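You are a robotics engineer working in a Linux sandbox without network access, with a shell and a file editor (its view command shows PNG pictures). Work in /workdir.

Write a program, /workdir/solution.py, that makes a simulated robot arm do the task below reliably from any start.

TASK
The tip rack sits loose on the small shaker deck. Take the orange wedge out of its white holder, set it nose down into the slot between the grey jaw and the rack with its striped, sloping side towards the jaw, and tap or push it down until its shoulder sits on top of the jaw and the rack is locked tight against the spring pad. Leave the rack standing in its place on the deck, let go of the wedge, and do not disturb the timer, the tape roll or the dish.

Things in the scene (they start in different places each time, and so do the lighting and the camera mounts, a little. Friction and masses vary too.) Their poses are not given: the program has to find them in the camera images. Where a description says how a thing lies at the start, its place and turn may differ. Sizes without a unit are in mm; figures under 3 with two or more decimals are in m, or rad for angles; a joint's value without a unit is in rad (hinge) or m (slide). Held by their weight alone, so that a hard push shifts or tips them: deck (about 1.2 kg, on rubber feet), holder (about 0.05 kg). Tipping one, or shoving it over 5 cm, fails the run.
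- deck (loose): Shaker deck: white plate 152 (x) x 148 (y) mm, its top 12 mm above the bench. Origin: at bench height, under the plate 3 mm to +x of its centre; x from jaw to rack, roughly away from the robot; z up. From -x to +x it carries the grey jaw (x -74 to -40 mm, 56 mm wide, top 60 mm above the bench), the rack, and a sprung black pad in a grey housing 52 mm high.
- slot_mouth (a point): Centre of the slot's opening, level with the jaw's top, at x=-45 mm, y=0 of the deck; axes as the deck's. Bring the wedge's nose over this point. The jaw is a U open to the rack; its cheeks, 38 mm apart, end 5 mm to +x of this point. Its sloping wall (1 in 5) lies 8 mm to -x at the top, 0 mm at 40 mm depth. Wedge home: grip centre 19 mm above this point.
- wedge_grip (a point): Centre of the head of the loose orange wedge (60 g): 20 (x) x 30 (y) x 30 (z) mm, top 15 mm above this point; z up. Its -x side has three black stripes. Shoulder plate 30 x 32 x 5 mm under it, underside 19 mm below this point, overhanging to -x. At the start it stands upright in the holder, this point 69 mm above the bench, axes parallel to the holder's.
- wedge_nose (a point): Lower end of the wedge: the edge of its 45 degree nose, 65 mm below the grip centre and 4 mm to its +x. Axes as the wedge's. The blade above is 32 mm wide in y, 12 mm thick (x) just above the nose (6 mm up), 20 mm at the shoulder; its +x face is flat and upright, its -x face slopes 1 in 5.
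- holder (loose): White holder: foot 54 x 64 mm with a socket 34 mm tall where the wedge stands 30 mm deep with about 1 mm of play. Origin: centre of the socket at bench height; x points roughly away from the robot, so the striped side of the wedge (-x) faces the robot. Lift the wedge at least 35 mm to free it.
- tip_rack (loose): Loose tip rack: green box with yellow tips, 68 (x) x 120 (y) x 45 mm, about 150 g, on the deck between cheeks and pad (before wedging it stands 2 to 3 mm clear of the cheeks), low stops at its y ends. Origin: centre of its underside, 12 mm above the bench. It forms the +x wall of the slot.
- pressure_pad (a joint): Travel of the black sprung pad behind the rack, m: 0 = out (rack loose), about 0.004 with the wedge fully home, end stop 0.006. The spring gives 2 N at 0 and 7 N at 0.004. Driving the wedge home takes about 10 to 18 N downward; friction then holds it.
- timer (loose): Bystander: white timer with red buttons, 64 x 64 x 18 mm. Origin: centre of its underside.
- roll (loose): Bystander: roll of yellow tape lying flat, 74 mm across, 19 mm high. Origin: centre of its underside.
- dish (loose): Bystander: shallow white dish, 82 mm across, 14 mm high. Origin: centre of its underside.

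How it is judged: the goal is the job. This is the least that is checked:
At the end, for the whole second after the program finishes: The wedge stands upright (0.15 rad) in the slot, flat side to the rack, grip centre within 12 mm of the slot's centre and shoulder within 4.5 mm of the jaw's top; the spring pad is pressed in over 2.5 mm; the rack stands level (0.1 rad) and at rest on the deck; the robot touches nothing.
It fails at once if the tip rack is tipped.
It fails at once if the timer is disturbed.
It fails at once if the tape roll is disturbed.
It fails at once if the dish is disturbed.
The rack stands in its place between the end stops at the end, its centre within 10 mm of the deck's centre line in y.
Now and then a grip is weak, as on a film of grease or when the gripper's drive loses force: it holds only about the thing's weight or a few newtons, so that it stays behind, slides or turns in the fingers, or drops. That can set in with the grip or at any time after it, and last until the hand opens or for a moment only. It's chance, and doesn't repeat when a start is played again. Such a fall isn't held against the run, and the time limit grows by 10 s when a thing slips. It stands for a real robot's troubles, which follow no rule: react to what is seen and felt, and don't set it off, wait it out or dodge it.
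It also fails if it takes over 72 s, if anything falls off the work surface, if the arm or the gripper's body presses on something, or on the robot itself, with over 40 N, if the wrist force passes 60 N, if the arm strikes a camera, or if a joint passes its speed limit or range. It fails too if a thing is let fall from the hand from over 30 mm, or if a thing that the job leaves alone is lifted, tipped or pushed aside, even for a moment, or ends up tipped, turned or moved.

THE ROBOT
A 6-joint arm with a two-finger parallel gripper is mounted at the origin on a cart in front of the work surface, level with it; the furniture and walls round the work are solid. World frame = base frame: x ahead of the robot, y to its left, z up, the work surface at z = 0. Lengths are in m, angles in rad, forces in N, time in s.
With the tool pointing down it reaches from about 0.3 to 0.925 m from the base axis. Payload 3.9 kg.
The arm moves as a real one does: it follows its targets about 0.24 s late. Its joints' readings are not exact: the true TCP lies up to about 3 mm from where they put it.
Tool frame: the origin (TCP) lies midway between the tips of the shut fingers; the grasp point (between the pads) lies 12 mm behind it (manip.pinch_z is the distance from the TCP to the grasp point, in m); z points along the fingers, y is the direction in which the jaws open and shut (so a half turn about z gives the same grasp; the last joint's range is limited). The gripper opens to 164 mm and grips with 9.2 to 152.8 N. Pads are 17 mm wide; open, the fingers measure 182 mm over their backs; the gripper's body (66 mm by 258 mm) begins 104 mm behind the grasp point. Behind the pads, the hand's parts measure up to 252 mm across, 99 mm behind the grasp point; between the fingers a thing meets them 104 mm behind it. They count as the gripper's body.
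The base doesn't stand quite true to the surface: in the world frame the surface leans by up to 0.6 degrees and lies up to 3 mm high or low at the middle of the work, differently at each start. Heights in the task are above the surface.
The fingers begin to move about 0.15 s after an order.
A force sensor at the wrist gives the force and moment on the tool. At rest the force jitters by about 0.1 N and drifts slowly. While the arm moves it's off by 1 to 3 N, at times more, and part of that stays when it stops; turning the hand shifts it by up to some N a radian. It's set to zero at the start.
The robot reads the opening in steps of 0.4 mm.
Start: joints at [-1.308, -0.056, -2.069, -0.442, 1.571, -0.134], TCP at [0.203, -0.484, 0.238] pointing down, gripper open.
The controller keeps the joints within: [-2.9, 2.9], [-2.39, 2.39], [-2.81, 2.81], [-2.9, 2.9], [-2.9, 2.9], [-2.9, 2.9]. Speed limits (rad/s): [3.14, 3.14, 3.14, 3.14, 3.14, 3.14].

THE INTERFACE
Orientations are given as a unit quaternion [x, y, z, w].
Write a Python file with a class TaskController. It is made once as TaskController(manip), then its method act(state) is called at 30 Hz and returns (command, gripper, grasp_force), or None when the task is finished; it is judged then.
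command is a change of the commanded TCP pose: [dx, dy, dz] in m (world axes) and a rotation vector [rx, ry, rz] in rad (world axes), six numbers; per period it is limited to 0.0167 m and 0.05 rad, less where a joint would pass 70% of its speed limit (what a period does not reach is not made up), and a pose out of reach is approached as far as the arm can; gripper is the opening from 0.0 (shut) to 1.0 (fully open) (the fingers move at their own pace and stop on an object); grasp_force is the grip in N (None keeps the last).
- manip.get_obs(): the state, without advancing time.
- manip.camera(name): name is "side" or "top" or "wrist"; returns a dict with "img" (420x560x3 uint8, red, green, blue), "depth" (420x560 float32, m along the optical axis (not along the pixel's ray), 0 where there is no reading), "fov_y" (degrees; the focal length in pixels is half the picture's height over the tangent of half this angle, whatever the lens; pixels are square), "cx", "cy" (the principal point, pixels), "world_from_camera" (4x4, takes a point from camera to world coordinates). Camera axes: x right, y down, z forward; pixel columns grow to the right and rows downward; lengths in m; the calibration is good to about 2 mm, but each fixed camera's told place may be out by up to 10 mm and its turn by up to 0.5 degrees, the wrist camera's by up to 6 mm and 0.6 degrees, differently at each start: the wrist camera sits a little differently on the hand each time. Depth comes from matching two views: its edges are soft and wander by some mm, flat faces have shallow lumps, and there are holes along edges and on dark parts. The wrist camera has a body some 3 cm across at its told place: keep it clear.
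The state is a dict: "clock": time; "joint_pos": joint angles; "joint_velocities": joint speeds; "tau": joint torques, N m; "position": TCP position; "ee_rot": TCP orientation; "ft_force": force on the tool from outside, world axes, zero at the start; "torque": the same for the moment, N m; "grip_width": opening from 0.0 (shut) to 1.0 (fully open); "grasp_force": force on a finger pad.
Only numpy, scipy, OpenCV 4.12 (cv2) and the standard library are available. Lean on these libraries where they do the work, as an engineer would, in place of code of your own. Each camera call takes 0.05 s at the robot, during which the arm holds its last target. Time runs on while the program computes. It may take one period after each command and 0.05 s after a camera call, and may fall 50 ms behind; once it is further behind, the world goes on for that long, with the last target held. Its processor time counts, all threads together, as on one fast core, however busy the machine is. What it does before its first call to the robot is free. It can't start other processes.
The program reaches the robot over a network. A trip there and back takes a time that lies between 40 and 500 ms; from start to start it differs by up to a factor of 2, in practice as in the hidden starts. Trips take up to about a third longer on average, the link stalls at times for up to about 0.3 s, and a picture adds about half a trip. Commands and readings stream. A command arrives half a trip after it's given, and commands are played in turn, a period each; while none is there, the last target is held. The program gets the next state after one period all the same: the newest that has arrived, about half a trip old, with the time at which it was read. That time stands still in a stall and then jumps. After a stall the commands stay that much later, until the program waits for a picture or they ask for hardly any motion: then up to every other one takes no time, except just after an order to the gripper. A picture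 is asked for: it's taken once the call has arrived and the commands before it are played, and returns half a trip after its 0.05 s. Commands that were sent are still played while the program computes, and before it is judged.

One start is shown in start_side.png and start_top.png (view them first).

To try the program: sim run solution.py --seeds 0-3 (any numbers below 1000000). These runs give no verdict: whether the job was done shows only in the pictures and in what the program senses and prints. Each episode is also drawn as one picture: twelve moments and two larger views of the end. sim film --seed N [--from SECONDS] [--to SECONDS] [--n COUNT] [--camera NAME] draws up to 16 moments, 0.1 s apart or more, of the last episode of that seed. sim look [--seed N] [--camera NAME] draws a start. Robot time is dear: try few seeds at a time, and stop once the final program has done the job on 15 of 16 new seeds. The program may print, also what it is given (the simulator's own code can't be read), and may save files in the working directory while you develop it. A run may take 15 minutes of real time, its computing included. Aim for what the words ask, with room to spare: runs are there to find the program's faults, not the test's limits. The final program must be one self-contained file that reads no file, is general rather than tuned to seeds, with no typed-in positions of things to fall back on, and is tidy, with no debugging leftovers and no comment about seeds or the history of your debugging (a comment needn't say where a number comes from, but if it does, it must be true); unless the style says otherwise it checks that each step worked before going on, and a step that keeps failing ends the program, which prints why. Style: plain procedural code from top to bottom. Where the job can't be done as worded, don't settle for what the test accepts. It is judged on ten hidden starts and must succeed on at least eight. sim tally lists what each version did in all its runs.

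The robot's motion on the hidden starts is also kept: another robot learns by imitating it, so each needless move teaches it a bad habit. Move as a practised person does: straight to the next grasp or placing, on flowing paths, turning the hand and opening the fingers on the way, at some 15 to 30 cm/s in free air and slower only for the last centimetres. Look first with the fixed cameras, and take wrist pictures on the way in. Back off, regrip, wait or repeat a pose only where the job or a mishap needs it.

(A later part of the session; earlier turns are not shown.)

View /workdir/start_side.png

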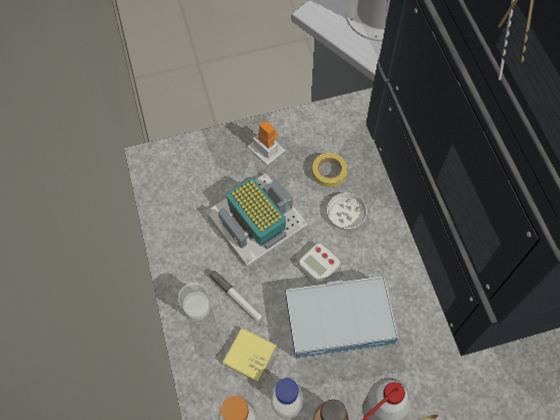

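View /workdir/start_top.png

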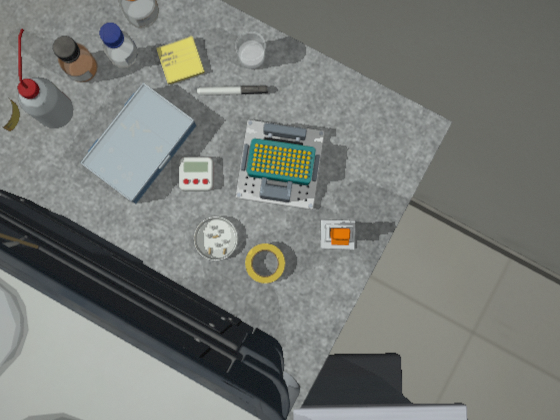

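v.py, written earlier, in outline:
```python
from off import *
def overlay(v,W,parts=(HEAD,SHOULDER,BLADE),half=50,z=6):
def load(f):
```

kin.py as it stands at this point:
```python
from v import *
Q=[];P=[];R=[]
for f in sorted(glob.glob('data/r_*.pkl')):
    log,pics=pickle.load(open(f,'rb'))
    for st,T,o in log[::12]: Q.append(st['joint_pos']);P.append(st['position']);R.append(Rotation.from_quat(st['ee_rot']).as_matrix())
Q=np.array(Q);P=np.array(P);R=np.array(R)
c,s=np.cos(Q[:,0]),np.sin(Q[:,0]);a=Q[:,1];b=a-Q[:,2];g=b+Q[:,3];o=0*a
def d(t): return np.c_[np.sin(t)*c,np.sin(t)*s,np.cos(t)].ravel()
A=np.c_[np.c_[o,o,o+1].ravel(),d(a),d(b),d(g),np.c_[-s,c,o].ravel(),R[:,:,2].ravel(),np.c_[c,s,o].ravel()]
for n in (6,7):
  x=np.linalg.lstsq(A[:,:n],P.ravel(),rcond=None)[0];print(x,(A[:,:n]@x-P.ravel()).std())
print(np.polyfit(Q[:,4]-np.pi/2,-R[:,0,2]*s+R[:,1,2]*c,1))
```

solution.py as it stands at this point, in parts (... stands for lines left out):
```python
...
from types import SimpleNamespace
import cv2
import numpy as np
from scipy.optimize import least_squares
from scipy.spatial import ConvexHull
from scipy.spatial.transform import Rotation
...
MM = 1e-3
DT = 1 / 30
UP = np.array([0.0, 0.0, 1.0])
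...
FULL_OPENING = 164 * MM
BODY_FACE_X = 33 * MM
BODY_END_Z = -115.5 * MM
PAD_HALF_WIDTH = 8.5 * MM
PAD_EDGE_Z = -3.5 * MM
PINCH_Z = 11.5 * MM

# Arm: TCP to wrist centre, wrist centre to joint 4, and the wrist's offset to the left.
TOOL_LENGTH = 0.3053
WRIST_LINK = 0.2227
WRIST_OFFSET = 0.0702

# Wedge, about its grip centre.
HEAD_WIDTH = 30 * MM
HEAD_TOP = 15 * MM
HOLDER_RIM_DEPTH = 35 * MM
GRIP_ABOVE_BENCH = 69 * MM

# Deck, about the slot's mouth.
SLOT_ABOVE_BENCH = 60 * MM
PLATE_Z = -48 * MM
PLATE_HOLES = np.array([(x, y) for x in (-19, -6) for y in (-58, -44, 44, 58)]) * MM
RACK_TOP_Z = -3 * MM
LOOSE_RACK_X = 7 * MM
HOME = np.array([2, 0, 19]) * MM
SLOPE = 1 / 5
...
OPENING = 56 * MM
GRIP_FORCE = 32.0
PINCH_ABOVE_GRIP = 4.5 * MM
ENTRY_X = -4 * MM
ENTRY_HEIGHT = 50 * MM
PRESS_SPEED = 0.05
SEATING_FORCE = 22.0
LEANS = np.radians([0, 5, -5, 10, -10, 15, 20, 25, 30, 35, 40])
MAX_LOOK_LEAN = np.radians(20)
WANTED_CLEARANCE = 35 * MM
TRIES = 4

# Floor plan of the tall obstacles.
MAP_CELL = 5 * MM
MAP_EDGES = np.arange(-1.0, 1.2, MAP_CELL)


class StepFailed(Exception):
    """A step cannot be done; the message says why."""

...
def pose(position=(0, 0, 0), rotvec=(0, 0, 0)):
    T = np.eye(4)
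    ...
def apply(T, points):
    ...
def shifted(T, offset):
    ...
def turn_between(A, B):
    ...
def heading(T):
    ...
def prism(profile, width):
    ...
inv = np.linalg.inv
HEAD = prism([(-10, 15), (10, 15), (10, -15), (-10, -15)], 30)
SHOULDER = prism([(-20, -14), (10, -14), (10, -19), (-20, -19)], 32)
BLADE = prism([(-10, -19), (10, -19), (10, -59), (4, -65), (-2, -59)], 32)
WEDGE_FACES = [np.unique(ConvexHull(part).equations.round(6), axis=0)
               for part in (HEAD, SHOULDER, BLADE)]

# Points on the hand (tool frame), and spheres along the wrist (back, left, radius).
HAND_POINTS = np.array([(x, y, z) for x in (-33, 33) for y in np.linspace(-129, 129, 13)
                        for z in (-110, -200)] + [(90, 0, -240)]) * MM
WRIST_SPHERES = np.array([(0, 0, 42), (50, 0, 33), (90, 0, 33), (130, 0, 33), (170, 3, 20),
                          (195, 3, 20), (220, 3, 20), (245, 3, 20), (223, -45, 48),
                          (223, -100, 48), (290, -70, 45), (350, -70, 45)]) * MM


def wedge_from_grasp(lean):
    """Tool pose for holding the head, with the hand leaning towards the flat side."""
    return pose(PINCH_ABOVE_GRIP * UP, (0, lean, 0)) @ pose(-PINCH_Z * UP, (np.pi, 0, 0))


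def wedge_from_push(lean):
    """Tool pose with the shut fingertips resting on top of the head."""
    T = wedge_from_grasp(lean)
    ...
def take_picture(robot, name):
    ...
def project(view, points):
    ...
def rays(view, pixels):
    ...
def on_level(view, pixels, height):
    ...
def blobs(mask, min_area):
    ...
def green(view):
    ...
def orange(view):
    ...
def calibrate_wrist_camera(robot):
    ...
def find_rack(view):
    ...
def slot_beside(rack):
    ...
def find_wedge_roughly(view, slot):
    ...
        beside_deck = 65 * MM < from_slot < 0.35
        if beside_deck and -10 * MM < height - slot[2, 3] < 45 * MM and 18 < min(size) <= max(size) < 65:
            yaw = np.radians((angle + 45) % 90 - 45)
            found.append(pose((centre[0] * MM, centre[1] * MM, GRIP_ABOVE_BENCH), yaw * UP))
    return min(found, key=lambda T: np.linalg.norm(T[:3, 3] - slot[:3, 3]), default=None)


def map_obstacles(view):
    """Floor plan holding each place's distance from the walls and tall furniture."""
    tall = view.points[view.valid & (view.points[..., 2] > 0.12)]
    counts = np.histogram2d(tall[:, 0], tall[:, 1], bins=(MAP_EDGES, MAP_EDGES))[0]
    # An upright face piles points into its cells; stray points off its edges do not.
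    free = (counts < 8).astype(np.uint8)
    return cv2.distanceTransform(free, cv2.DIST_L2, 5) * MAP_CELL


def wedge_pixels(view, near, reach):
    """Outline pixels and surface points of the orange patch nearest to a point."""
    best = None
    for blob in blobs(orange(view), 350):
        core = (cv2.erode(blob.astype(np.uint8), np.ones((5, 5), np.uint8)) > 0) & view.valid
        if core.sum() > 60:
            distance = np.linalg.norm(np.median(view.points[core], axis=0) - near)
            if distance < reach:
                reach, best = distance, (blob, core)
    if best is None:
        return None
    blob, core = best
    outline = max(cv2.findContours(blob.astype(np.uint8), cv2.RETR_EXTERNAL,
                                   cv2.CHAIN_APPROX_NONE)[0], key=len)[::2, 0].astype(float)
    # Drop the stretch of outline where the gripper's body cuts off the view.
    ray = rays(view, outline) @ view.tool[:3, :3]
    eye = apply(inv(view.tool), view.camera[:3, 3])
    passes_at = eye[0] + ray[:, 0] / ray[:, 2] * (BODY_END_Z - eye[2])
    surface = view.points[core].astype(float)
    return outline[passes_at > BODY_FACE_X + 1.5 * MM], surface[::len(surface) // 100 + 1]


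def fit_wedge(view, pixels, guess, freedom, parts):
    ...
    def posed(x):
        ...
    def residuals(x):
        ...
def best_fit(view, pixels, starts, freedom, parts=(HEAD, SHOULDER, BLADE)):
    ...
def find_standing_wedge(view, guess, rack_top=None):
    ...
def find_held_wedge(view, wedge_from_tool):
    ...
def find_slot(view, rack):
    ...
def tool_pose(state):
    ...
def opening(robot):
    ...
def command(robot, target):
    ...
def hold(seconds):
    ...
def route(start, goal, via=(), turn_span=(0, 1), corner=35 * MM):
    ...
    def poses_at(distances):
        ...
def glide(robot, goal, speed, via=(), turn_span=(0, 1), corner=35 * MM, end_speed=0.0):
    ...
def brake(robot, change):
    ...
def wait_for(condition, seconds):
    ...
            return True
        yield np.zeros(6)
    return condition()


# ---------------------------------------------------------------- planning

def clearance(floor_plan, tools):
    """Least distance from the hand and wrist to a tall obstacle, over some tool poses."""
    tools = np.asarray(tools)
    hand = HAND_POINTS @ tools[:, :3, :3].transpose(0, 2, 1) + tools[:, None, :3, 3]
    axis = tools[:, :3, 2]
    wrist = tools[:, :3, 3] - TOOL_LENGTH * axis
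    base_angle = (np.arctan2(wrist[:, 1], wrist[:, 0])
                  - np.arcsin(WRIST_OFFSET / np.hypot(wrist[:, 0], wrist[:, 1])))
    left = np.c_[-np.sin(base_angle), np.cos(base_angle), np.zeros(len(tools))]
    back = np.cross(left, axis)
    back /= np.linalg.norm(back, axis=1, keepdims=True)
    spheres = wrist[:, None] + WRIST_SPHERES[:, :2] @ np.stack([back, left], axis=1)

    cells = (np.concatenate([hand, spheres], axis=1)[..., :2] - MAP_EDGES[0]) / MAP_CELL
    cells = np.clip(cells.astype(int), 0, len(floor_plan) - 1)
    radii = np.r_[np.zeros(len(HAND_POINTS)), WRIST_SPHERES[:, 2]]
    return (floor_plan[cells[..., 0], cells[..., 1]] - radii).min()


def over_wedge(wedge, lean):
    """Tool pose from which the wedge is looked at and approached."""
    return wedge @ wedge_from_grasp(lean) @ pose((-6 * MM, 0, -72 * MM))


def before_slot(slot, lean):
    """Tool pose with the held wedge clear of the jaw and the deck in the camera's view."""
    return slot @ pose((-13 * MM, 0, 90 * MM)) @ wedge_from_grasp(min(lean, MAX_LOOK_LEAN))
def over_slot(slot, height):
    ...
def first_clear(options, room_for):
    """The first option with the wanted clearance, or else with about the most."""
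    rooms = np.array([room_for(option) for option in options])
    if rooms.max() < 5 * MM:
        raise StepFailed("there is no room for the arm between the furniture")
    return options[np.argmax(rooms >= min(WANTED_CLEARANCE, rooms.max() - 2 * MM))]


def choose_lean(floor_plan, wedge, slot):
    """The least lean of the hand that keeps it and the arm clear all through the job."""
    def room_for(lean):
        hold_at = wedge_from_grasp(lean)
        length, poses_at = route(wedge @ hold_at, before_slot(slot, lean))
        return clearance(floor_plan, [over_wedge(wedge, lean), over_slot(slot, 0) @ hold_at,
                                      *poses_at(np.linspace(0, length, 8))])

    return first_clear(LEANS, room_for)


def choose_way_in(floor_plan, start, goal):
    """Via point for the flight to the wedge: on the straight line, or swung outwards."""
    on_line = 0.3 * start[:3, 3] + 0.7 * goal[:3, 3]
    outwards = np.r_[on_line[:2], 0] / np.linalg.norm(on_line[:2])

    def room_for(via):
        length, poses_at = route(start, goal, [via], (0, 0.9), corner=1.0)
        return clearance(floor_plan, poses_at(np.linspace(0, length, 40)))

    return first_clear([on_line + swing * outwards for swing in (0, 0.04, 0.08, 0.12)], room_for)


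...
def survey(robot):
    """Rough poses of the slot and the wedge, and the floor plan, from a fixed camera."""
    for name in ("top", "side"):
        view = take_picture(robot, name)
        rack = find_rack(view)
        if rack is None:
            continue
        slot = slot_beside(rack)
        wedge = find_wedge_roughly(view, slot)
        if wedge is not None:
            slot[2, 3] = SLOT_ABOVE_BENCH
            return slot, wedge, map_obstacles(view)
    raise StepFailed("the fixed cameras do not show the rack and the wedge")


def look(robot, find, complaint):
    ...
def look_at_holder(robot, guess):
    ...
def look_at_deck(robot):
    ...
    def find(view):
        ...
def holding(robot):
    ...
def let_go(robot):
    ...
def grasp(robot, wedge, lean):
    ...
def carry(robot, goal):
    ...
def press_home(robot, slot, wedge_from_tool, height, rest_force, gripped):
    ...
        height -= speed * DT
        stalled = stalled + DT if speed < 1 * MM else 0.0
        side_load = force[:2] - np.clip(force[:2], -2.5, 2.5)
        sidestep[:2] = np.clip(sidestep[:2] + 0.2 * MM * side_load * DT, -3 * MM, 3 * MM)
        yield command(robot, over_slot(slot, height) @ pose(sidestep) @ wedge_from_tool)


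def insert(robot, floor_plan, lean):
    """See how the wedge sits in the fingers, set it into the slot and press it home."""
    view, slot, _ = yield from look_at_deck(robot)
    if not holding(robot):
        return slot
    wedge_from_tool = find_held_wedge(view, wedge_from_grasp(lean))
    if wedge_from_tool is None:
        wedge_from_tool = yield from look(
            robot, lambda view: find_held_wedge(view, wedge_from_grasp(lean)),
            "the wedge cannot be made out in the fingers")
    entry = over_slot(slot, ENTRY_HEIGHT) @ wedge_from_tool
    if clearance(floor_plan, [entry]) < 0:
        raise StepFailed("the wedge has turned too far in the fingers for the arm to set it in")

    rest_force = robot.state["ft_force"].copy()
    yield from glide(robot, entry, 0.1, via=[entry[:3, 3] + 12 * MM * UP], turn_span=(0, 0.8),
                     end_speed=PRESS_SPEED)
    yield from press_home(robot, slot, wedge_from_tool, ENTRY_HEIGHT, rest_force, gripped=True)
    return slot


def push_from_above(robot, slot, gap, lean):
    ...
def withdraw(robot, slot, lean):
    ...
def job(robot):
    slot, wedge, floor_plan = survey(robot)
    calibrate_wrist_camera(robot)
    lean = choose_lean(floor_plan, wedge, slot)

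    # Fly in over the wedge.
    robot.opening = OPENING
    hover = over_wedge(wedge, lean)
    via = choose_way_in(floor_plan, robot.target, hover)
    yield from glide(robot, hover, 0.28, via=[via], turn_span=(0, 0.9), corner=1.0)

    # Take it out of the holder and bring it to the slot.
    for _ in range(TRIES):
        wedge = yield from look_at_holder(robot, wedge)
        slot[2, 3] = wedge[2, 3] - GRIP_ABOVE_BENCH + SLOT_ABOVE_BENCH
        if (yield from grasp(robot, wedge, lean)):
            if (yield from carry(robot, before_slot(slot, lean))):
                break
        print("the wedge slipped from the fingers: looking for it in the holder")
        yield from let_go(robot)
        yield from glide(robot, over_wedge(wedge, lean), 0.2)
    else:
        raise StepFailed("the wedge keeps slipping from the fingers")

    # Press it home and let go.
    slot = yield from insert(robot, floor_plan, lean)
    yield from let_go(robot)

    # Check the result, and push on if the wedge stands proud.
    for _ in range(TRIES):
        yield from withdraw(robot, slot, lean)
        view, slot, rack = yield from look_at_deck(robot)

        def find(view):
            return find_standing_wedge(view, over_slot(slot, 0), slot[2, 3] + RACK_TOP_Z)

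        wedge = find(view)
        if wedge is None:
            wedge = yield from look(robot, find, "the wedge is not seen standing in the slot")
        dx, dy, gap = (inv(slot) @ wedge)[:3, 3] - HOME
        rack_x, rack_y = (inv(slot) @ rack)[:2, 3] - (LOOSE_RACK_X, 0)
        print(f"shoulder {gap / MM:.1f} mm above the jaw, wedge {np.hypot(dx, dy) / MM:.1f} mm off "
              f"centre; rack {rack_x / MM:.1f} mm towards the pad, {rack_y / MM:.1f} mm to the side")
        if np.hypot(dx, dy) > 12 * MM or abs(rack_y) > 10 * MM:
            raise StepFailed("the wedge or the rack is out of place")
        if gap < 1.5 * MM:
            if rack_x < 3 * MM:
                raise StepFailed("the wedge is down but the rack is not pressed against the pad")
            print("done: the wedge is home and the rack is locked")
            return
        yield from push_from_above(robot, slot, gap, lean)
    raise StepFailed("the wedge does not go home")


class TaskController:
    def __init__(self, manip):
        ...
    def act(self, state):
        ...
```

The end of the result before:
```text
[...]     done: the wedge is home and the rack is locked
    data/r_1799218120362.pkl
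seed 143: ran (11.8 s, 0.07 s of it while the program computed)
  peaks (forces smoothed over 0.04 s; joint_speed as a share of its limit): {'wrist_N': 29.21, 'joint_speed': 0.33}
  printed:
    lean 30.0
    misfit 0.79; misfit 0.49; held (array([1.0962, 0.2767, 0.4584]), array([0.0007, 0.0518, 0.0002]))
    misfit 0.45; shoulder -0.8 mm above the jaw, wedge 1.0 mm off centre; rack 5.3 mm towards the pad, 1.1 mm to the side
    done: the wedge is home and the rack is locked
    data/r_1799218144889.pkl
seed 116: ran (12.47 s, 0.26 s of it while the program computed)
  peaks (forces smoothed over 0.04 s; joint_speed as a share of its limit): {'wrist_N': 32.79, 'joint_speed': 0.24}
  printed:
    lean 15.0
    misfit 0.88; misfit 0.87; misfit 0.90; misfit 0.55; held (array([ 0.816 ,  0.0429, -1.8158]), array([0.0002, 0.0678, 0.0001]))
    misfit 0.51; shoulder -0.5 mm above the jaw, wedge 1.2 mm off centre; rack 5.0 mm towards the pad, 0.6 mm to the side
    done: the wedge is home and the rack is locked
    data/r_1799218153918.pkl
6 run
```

```bash
cd /workdir; python3 - <<'E'
import cv2,glob,numpy as np
ims=[cv2.imread(sorted(glob.glob('pics/film_*_%d.png'%s),key=lambda f:int(f.split('_')[1]))[-1]) for s in (11,15,175)]
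cv2.imwrite('a.png',np.vstack([np.hstack([i[675:,600:] for i in ims]),np.hstack([cv2.resize(i[450:675,900:],None,fx=2,fy=2) for i in ims])]))
E
sim film --seed 15 --from 8.9 --to 8.94 --n 1 --camera side; sim film --seed 15 --from 8.9 --to 8.94 --n 1 --camera foo
```

View /workdir/a.png

```text
picture: /workdir/pics/part_1_15.png
refused: cameras: side, top, wrist
```

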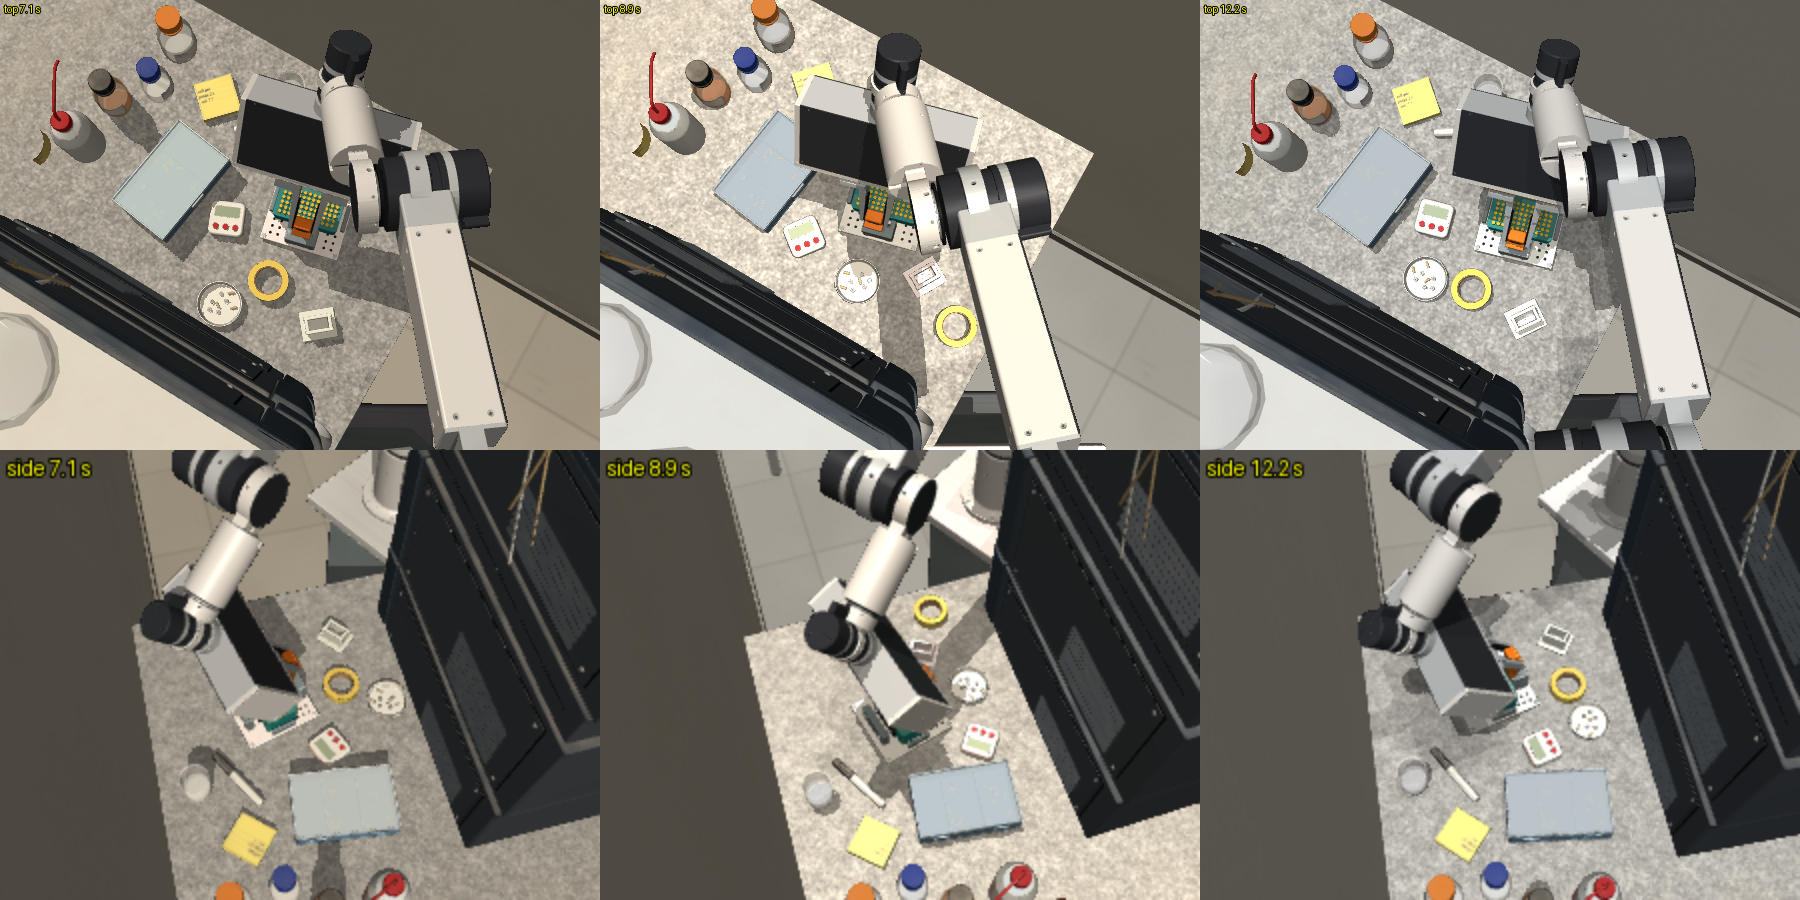

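```bash
cd /workdir; python3 - <<'E'
s=open('solution.py').read()
def rep(a,b):
    global s
    assert s.count(a)==1,a
    s=s.replace(a,b)
def between(a,b,new):
    global s
    i=s.index(a);j=s.index(b,i);s=s[:i]+new+s[j:]
between("# Arm: TCP","# Wedge, about",'''# Arm, from the base out. The wrist centre lies WRIST_OFFSET to the left of the arm's plane.
SHOULDER_HEIGHT = 0.2735
UPPER_ARM = 0.423
FOREARM = 0.3556
WRIST_LINK = 0.2227
WRIST_OFFSET = 0.0702
TOOL_LENGTH = 0.3053

''')
between("# Points on the hand","\n\ndef wedge_from_grasp",'''# The robot's bulk: points on the hand (tool frame), spheres along the wrist link
# (back, left, radius) and points on the end of the elbow's motor (out, left).
HAND_POINTS = np.array([(x, y, z) for x in (-33, 33) for y in np.linspace(-129, 129, 13)
                        for z in (-110, -200)] + [(90, 0, -240)]) * MM
WRIST_SPHERES = np.array([(0, 0, 42), (50, 0, 33), (90, 0, 33), (130, 0, 33), (170, 3, 22),
                          (195, 3, 22), (220, 3, 22), (245, 3, 22), (223, -45, 48),
                          (223, -100, 48)]) * MM
ELBOW_POINTS = np.array([(55, 100), (55, 145), (25, 145), (0, 145)]) * MM
''')
between("def map_obstacles","def wedge_pixels",'''def map_obstacles(view, work_point):
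    """Floor plan holding each place's distance from the walls and tall furniture."""
    tall = view.points[view.valid & (view.points[..., 2] > 0.12)]
    counts = np.histogram2d(tall[:, 0], tall[:, 1], bins=(MAP_EDGES, MAP_EDGES))[0]
    # An upright face piles points into its cells; stray points off its edges do not.
    solid = cv2.morphologyEx((counts >= 8).astype(np.uint8), cv2.MORPH_CLOSE, np.ones((3, 3), np.uint8))

    # Furniture goes on out of sight behind its face.
    work_cell = (work_point[1::-1] - MAP_EDGES[0]) / MAP_CELL
    for blob in blobs(solid, 60):
        cells = cv2.findNonZero(blob.astype(np.uint8))[:, 0]
        centre, (a, b), angle = cv2.minAreaRect(cells)
        if max(a, b) * MAP_CELL > 0.2:
            angle = np.radians(angle + (90 if a > b else 0))
            inwards = np.array([np.cos(angle), np.sin(angle)])
            inwards *= np.sign(inwards @ (centre - work_cell)) * 0.3 / MAP_CELL
            cv2.fillConvexPoly(solid, cv2.convexHull(np.vstack([cells, cells + inwards]).astype(np.int32)), 1)
    return cv2.distanceTransform(1 - solid, cv2.DIST_L2, 5) * MAP_CELL


''')
rep("map_obstacles(view)\n","map_obstacles(view, slot[:3, 3])\n")
rep("from the hand and wrist to","from the hand, wrist and elbow to")
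rep('''    left = np.c_[-np.sin(base_angle), np.cos(base_angle), np.zeros(len(tools))]
''','''    out = np.c_[np.cos(base_angle), np.sin(base_angle), np.zeros(len(tools))]
    left = np.cross(UP, out)
''')
rep('''    cells = (np.concatenate([hand, spheres], axis=1)''','''    joint4 = wrist + WRIST_LINK * back
    ahead, above = (joint4 * out).sum(axis=1), joint4[:, 2] - SHOULDER_HEIGHT
    span = np.hypot(ahead, above)
    bend = np.arccos(np.clip((UPPER_ARM ** 2 + span ** 2 - FOREARM ** 2) / (2 * UPPER_ARM * span), -1, 1))
    elbow = out * UPPER_ARM * np.sin(np.arctan2(ahead, above) - bend)[:, None]
    motor = elbow[:, None] + ELBOW_POINTS @ np.stack([out, left], axis=1)

    cells = (np.concatenate([hand, spheres, motor], axis=1)''')
rep("WRIST_SPHERES[:, 2]]\n    return (floor_plan[cells[..., 0], cells[..., 1]] - radii).min()","WRIST_SPHERES[:, 2], np.zeros(len(ELBOW_POINTS))]\n    return (floor_plan[cells[..., 0], cells[..., 1]] - radii).min()")
open('solution.py','w').write(s)
E
cat > cl.py <<'E'
from v import *
D=np.load('dist.npy');fps=[];ims=[];G=wedge_from_grasp
for f in sorted(glob.glob('data/r_*.pkl')):
    r,V,n,log=load(f);s,w,fp=survey(r);fps.append(fp)
    T=[tool_pose(x[0]) for x in log[::3]];print(f[-10:],'actual min clearance',round(clearance(fp,T)*1e3),'lean now',np.degrees(choose_lean(fp,w,s)).round())
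    ims.append(cv2.resize(np.clip(fp[190:380,150:300]*2000+60*(fp[190:380,150:300]>0),0,255).astype('u1')[::-1,::-1],None,fx=2,fy=2,interpolation=0))
cv2.imwrite('a.png',np.vstack([np.hstack(ims[:6]),np.hstack(ims[-6:])]))
fp=fps[1]
for d in D:
    w=pose((d[1],d[2],.069),d[3]*UP);s=pose((d[4],d[5],.06),d[6]*UP)
    if d[0] in (11,15,175):
        print(d[0])
        for l in range(0,45,5): L=np.radians(l);print('   ',l,[np.round([clearance(p,x)*1e3 for p in fps[:4]]) for x in ([w@G(L)],[over_slot(s,.05)@G(L)],[over_slot(s,0)@G(L)])])
for d in D:
    w=pose((d[1],d[2],.069),d[3]*UP);s=pose((d[4],d[5],.06),d[6]*UP)
    try: lean=choose_lean(fp,w,s)
    except StepFailed: print(d[0],'no room');continue
    if lean: print(int(d[0]),np.degrees(lean).round(),[round(clearance(fp,x)*1e3) for l in (0,lean) for x in ([w@G(l)],[before_slot(s,l)],[over_slot(s,0)@G(l)])])
E
python3 cl.py
```

View /workdir/a.png

```text
903427.pkl actual min clearance 27 lean now -5.0
906632.pkl actual min clearance 30 lean now 10.0
028405.pkl actual min clearance 11 lean now 0.0
Traceback (most recent call last):
  File "/workdir/cl.py", line 5, in <module>
    T=[tool_pose(x[0]) for x in log[::3]];print(f[-10:],'actual min clearance',round(clearance(fp,T)*1e3),'lean now',np.degrees(choose_lean(fp,w,s)).round())
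                                                                                                                                ~~~~~~~~~~~^^^^^^^^
  File "/workdir/solution.py", line 564, in choose_lean
    return first_clear(LEANS, room_for)
  File "/workdir/solution.py", line 552, in first_clear
    raise StepFailed("there is no room for the arm between the furniture")
solution.StepFailed: there is no room for the arm between the furniture
```

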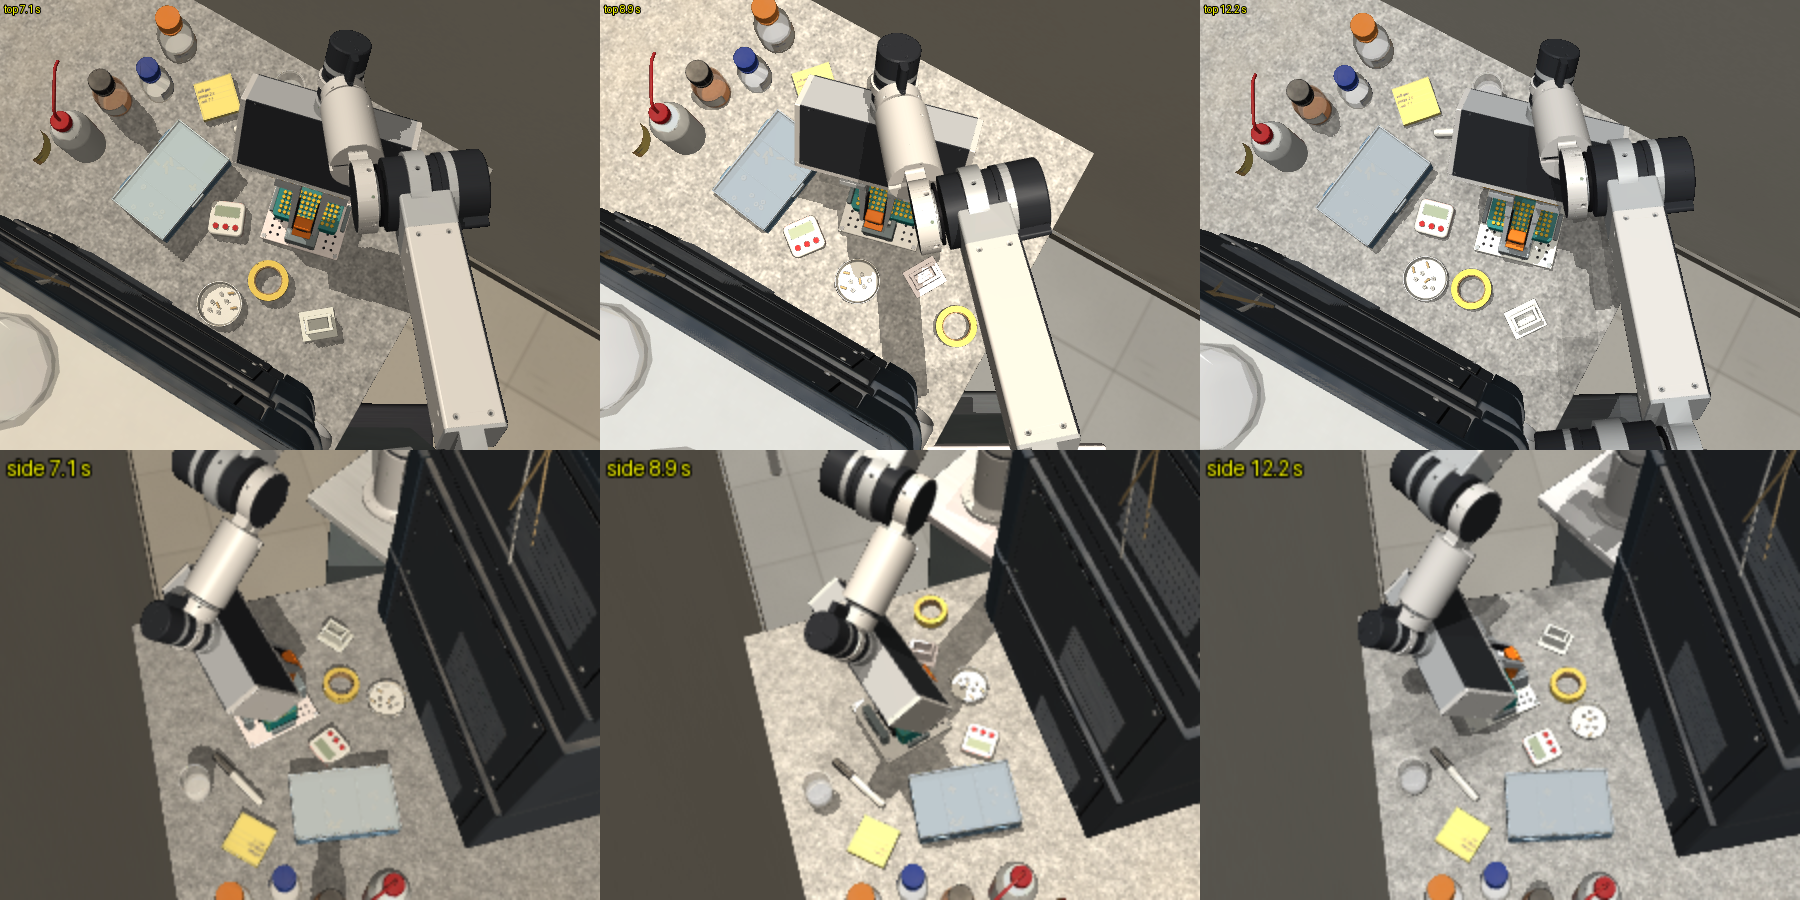

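```bash
cd /workdir; cat solution.py > probe.py; cat >> probe.py <<'E'
def job(robot):
    take_picture(robot,'top');calibrate_wrist_camera(robot)
    w=np.array([.40,-.32,.78])
    for hd,dn in ((108,35),(135,30)):
        h,d=np.radians([hd,dn]);z=np.array([np.cos(h)*np.cos(d),np.sin(h)*np.cos(d),-np.sin(d)])
        ax=np.cross(-UP,z);T=pose(w+TOOL_LENGTH*z,ax/np.linalg.norm(ax)*(np.pi/2-d))@pose(rotvec=np.radians(hd-105)*UP)@pose(rotvec=(np.pi,0,0))
        yield from glide(robot,T,.2)
        yield from hold(.5)
        take_picture(robot,'wrist');print(robot.state['joint_pos'])
E
cat tail.py | sed "s#data/r_#data/p_#" >> probe.py; sim run probe.py --seeds 0; cat > pv.py <<'E'
from v import *
r,V,n,log=load(sorted(glob.glob('data/p_*.pkl'))[-1]);t=take_picture(r,'top');ims=[]
for lo,hi in ((.12,.35),(.35,.6),(.6,1.2)):
    im=np.zeros((700,700,3),'u1')
    for v,col in ((t,(0,0,255)),(V(1),(0,255,0)),(V(2),(255,200,0))):
        p=v.points[v.valid];p=p[(p[:,2]>lo)&(p[:,2]<hi)]
        u=(450-p[:,1]*1000).astype(int);w=(500-p[:,0]*1000).astype(int);ok=(u>=0)&(u<699)&(w>=0)&(w<699);im[w[ok],u[ok]]=col
    im[::100,::3]=255;im[::3,50::100]=255;ims.append(im)
top=np.hstack([cv2.resize(cv2.convertScaleAbs(x.img[...,::-1],alpha=1.5),(700,525)) for x in (t,V(1),V(2))])
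cv2.imwrite('a.png',np.vstack([top,np.hstack(ims)]))
E
rm a.png; python3 pv.py
```

View /workdir/a.png

```text
seed 0: stopped at 4.86 s: the arm or the gripper's body pressed on something with over 40 N (4.86 s)
  peaks (forces smoothed over 0.04 s; joint_speed as a share of its limit): {'wrist_N': 50.24, 'joint_speed': 0.31}
  printed:
    [-0.8141  0.4383 -0.1285  1.9136  1.9299 -1.0431]
seed 0 drawn, picture: /workdir/pics/film_34_0.png
1 run
Traceback (most recent call last):
  File "/workdir/pv.py", line 2, in <module>
    r,V,n,log=load(sorted(glob.glob('data/p_*.pkl'))[-1]);t=take_picture(r,'top');ims=[]
                   ~~~~~~~~~~~~~~~~~~~~~~~~~~~~~~~~~^^^^
IndexError: list index out of range
```

```text
The path /workdir/a.png does not exist. Please provide a valid path.
```

```bash
cd /workdir; sed -i 's/for hd,dn in ((108,35),(135,30)):/for hd,dn in ((108,35),):/' probe.py; sim run probe.py --seeds 0; sed -i 's/,(V(2),(255,200,0)))/)/; s/(t,V(1),V(2))/(t,V(1),V(0))/' pv.py; python3 pv.py
```

View /workdir/a.png

```text
seed 0: ran (5.41 s)
  peaks (forces smoothed over 0.04 s; joint_speed as a share of its limit): {'wrist_N': 1.18, 'joint_speed': 0.31}
  printed:
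    [-0.8141  0.4383 -0.1285  1.9136  1.9299 -1.0431]
    data/p_1799218299250.pkl
seed 0 drawn, picture: /workdir/pics/film_35_0.png
1 run
```

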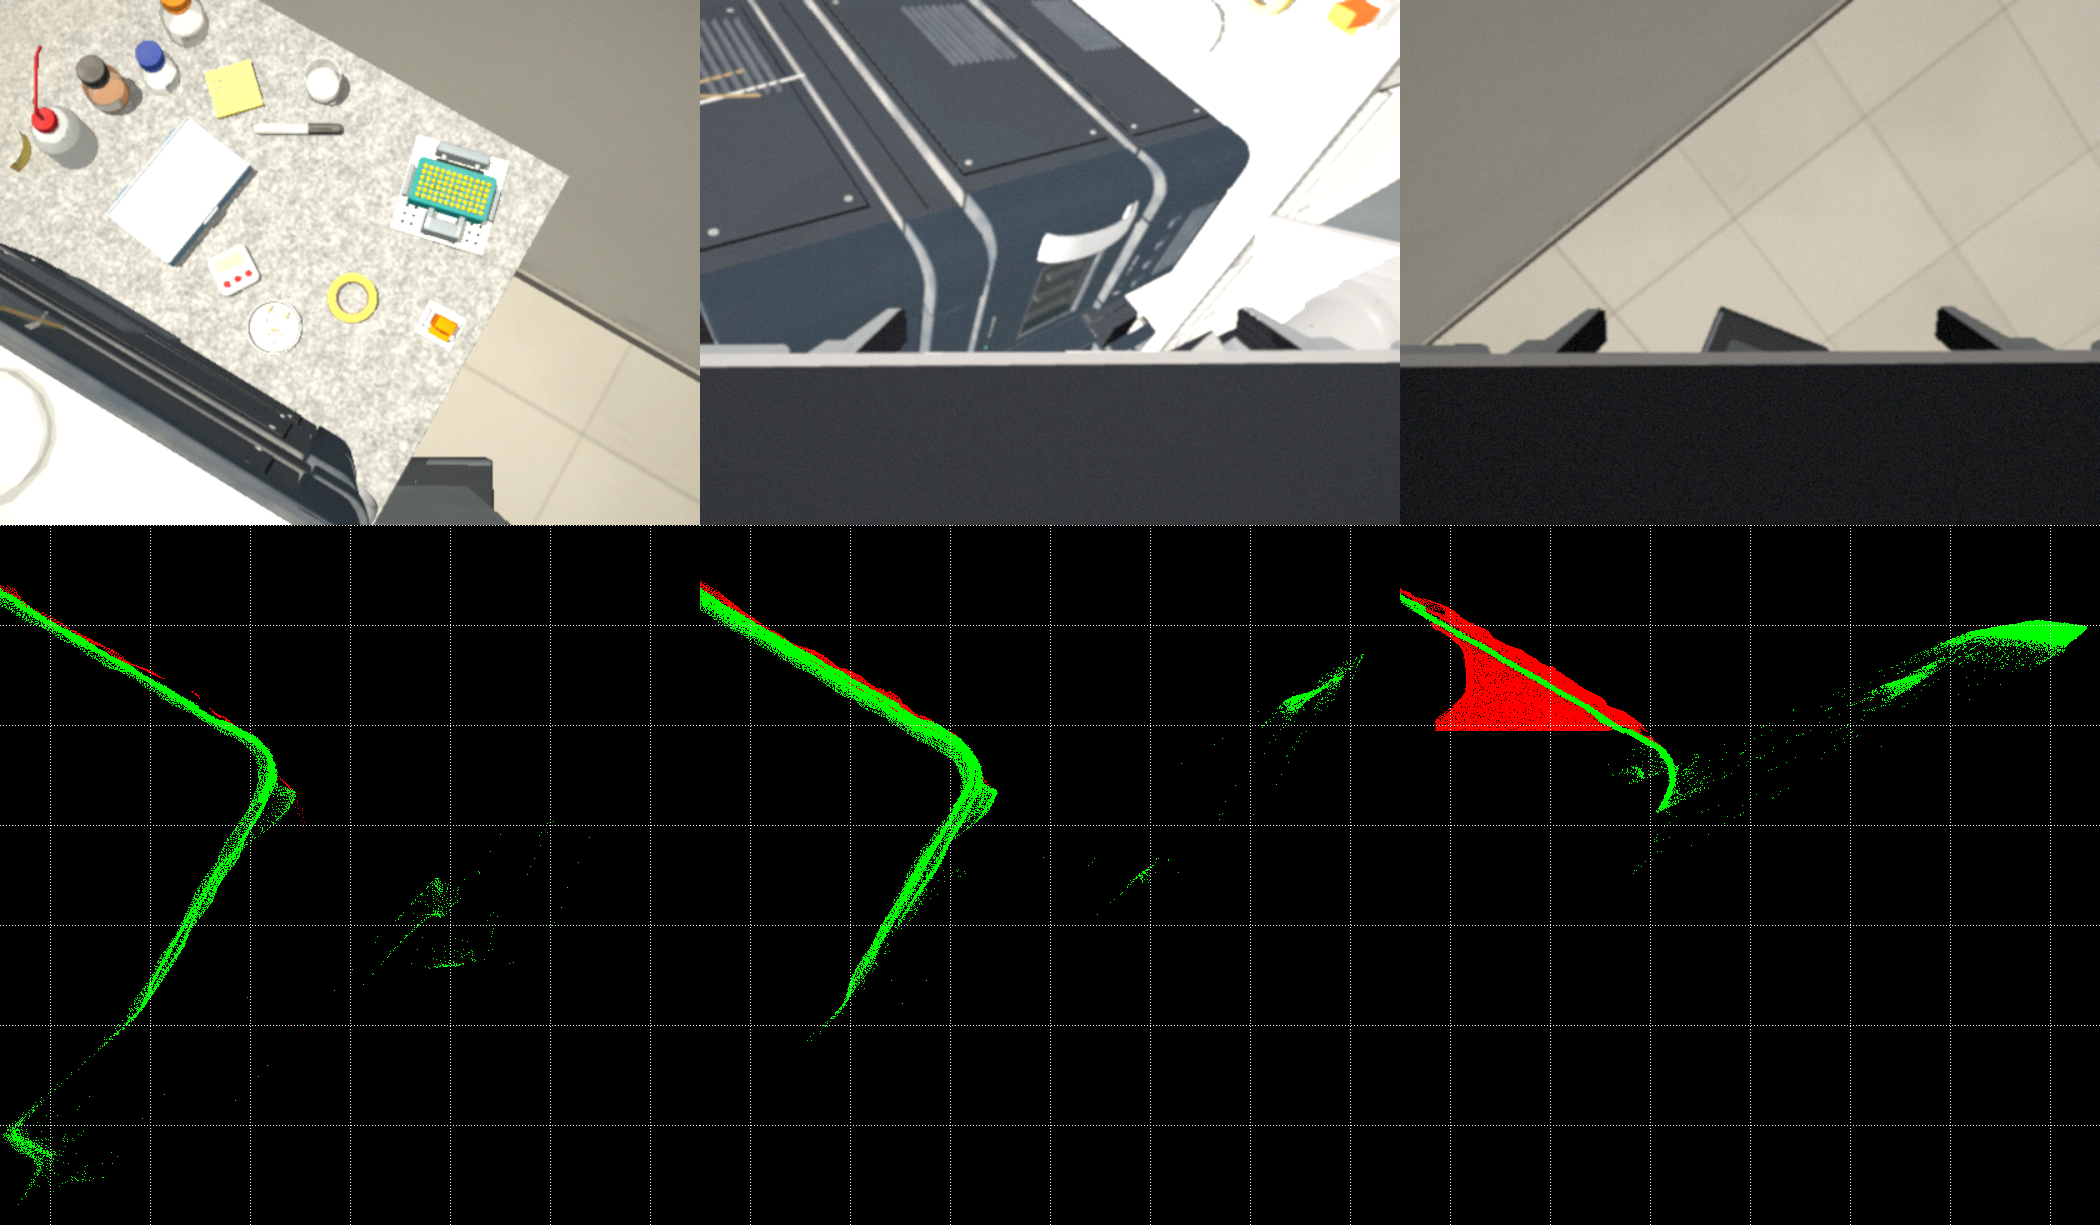

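```bash
cd /workdir; cat > cl2.py <<'E'
from v import *
D=np.load('dist.npy');G=wedge_from_grasp
def elbow(T):
    ax=T[:3,2];w=T[:3,3]-TOOL_LENGTH*ax;b=np.arctan2(w[1],w[0])-np.arcsin(WRIST_OFFSET/np.hypot(*w[:2]));o=np.array([np.cos(b),np.sin(b),0]);l=np.cross(UP,o)
    k=np.cross(l,ax);j=w+WRIST_LINK*k/np.linalg.norm(k);a,h=j@o,j[2]-SHOULDER_HEIGHT;s=np.hypot(a,h)
    q=np.arctan2(a,h)-np.arccos((UPPER_ARM**2+s*s-FOREARM**2)/(2*UPPER_ARM*s));return b,q,o*UPPER_ARM*np.sin(q),o,l
poly=np.float32([[.43,.45],[.30,.225],[.283,.192],[.268,.179],[.25,.175],[.23,.178],[.2,.192],[.1,.245],[0,.3],[.1,.6]])
def room(T,L=.14,R=.05):
    b,q,e,o,l=elbow(T);return round(1e3*min(-cv2.pointPolygonTest(poly,tuple(map(float,(e+o*x+l*L)[:2])),True) for x in np.linspace(-R,R,9)))
for f in sorted(glob.glob('data/r_*.pkl')):
    log,_=pickle.load(open(f,'rb'));x=min((room(tool_pose(s[0])),i) for i,s in enumerate(log) if i%4==0);st=log[x[1]][0];print(f[-10:],x[0],np.array(elbow(tool_pose(st))[:2]),st['joint_pos'][:2])
for d in D:
    s=pose((d[4],d[5],.06),d[6]*UP)
    if d[0] in (11,15,175): print(d[0],[(l,room(over_slot(s,.06)@G(np.radians(l))),room(over_slot(s,0)@G(np.radians(l)))) for l in range(0,45,5)])
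E
python3 cl2.py
```

```text
903427.pkl 46 [-0.0364  0.4109] [-0.0365  0.4111]
906632.pkl 50 [-0.054   0.3996] [-0.054   0.3997]
028405.pkl 39 [-0.0005  0.4125] [-0.0006  0.4126]
031108.pkl 3 [0.2403 0.4487] [0.2402 0.4489]
035718.pkl 24 [0.2387 0.3679] [0.2386 0.3681]
041148.pkl 36 [0.0132 0.4187] [0.0132 0.4188]
063039.pkl 49 [-0.9871 -0.3472] [-0.9872 -0.3471]
067207.pkl 52 [-0.9967 -0.325 ] [-0.9968 -0.3249]
070278.pkl 67 [-1.0388 -0.2333] [-1.0389 -0.2332]
079847.pkl 23 [0.1712 0.3907] [0.1712 0.3908]
289104.pkl 37 [0.0093 0.4169] [0.0093 0.4171]
289437.pkl 29 [0.0742 0.4109] [0.0741 0.411 ]
301918.pkl 55 [-0.0785  0.3966] [-0.0786  0.3967]
308646.pkl 26 [0.2842 0.3519] [0.2841 0.3521]
329207.pkl 39 [0.1376 0.3348] [0.1376 0.3349]
338660.pkl 28 [0.0415 0.4497] [0.0414 0.4499]
120362.pkl 30 [0.2149 0.3509] [0.2149 0.3511]
144889.pkl 38 [-0.014   0.5546] [-0.014   0.5548]
153918.pkl 19 [0.0629 0.5085] [0.0628 0.5087]
11.0 [(0, 54, 20), (5, 51, 21), (10, 46, 19), (15, 38, 15), (20, 30, 10), (25, 21, 5), (30, 11, 4), (35, 7, 7), (40, 9, 10)]
15.0 [(0, 48, 12), (5, 45, 13), (10, 39, 11), (15, 31, 6), (20, 22, 1), (25, 12, -6), (30, 2, -10), (35, -6, -8), (40, -6, -5)]
175.0 [(0, 69, 32), (5, 65, 34), (10, 60, 32), (15, 52, 28), (20, 43, 23), (25, 34, 16), (30, 24, 12), (35, 16, 13), (40, 15, 16)]
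```

```bash
cd /workdir; python3 - <<'E'
s=open('solution.py').read()
def rep(a,b):
    global s
    assert s.count(a)==1,a
    s=s.replace(a,b)
rep('''def map_obstacles(view, work_point):
    """Floor plan holding each place's distance from the walls and tall furniture."""
    tall = view.points[view.valid & (view.points[..., 2] > 0.12)]''','''def map_obstacles(view, work_point, height):
    """Floor plan holding each place's distance from what stands taller than a height."""
    tall = view.points[view.valid & (view.points[..., 2] > height)]''')
rep("map_obstacles(view, slot[:3, 3])","[map_obstacles(view, slot[:3, 3], z) for z in MAP_HEIGHTS]")
rep("# Floor plan of the tall obstacles.\n","# Floor plans of the obstacles: one for the hand and wrist, one for the elbow.\nMAP_HEIGHTS = (0.12, 0.5)\n")
rep("[(55, 100), (55, 145), (25, 145), (0, 145)]","[(50, 100), (50, 145), (25, 145), (0, 145), (-25, 145), (-50, 145)]")
i=s.index("    cells = (np.concatenate([hand");j=s.index("\n\ndef over_wedge")
s=s[:i]+'''    def distance(floor_plan, points):
        cells = ((points[..., :2] - MAP_EDGES[0]) / MAP_CELL).astype(int).clip(0, len(floor_plan) - 1)
        return floor_plan[cells[..., 0], cells[..., 1]]

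    low, high = obstacles
    return min(distance(low, hand).min(), (distance(low, spheres) - WRIST_SPHERES[:, 2]).min(),
               distance(high, motor).min())
'''+s[j:]
i=s.index("def clearance");s=s[:i]+s[i:].replace("floor_plan, tools","obstacles, tools").replace("(floor_plan, [","(obstacles, [").replace("clearance(floor_plan","clearance(obstacles").replace("lean(floor_plan","lean(obstacles").replace("way_in(floor_plan","way_in(obstacles").replace("robot, floor_plan","robot, obstacles").replace("wedge, floor_plan =","wedge, obstacles =")
open('solution.py','w').write(s)
E
cat > cl.py <<'E'
from v import *
D=np.load('dist.npy');fps=[];G=wedge_from_grasp
for f in sorted(glob.glob('data/r_*.pkl')):
    r,V,n,log=load(f);s,w,fp=survey(r);fps.append(fp)
    T=[tool_pose(x[0]) for x in log[::3]];print(round(clearance(fp,T)*1e3),end=' ')
print();fp=fps[1]
for d in D:
    w=pose((d[1],d[2],.069),d[3]*UP);s=pose((d[4],d[5],.06),d[6]*UP)
    def room(turn,l):
        g=pose(rotvec=turn*UP)@G(np.radians(l));return round(1e3*clearance(fp,[w@g,shifted(w@g,.08*UP),over_slot(s,.07)@g,over_slot(s,0)@g]))
    a=max((room(0,l),-abs(l),l) for l in range(-20,45,5))
    if a[0]<35: print(int(d[0]),d[1:7].round(2),'y',a[0],a[2],'x',[room(-np.pi/2,l) for l in range(0,35,5)])
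E
python3 cl.py
```

```text
27 51 32 7 17 33 36 25 82 25 49 26 59 3 44 26 32 11 5 
103 [0.49 0.01 0.15 0.58 0.17 0.21] y 33 0 x [33, 33, 39, 44, 44, 49, 54]
11 [ 0.39  0.17  0.16  0.56  0.2  -0.29] y 11 25 x [-1, 5, 11, 18, 25, 32, 40]
116 [ 0.43  0.17 -0.    0.62  0.09  0.27] y 22 15 x [5, 11, 18, 25, 16, 7, 0]
120 [0.47 0.14 0.22 0.59 0.14 0.08] y 32 10 x [31, 43, 43, 49, 54, 51, 47]
121 [ 0.53  0.   -0.    0.6   0.14  0.04] y 32 0 x [32, 33, 40, 47, 47, 40, 33]
125 [ 0.5   0.04  0.24  0.55  0.21 -0.2 ] y 34 5 x [17, 25, 37, 40, 36, 38, 40]
126 [ 0.48  0.17 -0.    0.6   0.05  0.28] y 32 10 x [18, 32, 36, 25, 14, 0, 0]
128 [ 0.53  0.16 -0.    0.63  0.09 -0.07] y 33 0 x [33, 27, 18, 10, 5, 0, 0]
129 [0.45 0.14 0.7  0.6  0.07 0.23] y 29 0 x [31, 44, 39, 32, 21, 10, 0]
130 [ 0.54  0.04 -0.    0.57  0.17 -0.06] y 33 5 x [32, 36, 42, 40, 44, 49, 44]
138 [ 0.46  0.12 -0.    0.59  0.17  0.26] y 32 0 x [32, 35, 36, 43, 47, 47, 53]
143 [0.41 0.12 0.46 0.56 0.05 0.09] y 29 30 x [32, 49, 60, 47, 40, 36, 25]
147 [ 0.52 -0.   -0.6   0.61  0.13  0.02] y 29 0 x [29, 36, 43, 43, 42, 33, 27]
15 [ 0.45  0.16  0.52  0.56  0.24 -0.28] y 16 5 x [13, 17, 21, 25, 25, 21, 21]
151 [0.52 0.01 0.38 0.59 0.18 0.11] y 25 0 x [25, 32, 36, 36, 40, 47, 46]
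154 [ 0.53  0.02  0.3   0.55  0.2  -0.2 ] y 33 10 x [24, 32, 40, 40, 40, 43, 39]
156 [ 0.52  0.1   0.16  0.63  0.1  -0.27] y 33 0 x [29, 27, 21, 16, 14, 11, 5]
160 [ 0.49  0.16 -0.11  0.59  0.19  0.07] y 25 5 x [22, 27, 32, 36, 36, 43, 48]
166 [ 0.45  0.06  0.32  0.58  0.18 -0.17] y 29 0 x [29, 32, 35, 38, 38, 40, 47]
168 [0.45 0.14 0.24 0.58 0.12 0.17] y 29 -5 x [26, 42, 49, 55, 57, 51, 40]
170 [0.53 0.06 0.38 0.59 0.19 0.27] y 22 0 x [22, 29, 32, 33, 38, 43, 43]
171 [ 0.5   0.01 -0.02  0.57  0.19 -0.15] y 32 0 x [32, 32, 38, 36, 40, 43, 47]
175 [ 0.39  0.17  0.42  0.54  0.18 -0.28] y 10 40 x [2, 20, 39, 49, 49, 51, 53]
178 [0.42 0.11 0.56 0.55 0.04 0.14] y 28 25 x [42, 53, 64, 51, 44, 33, 25]
```

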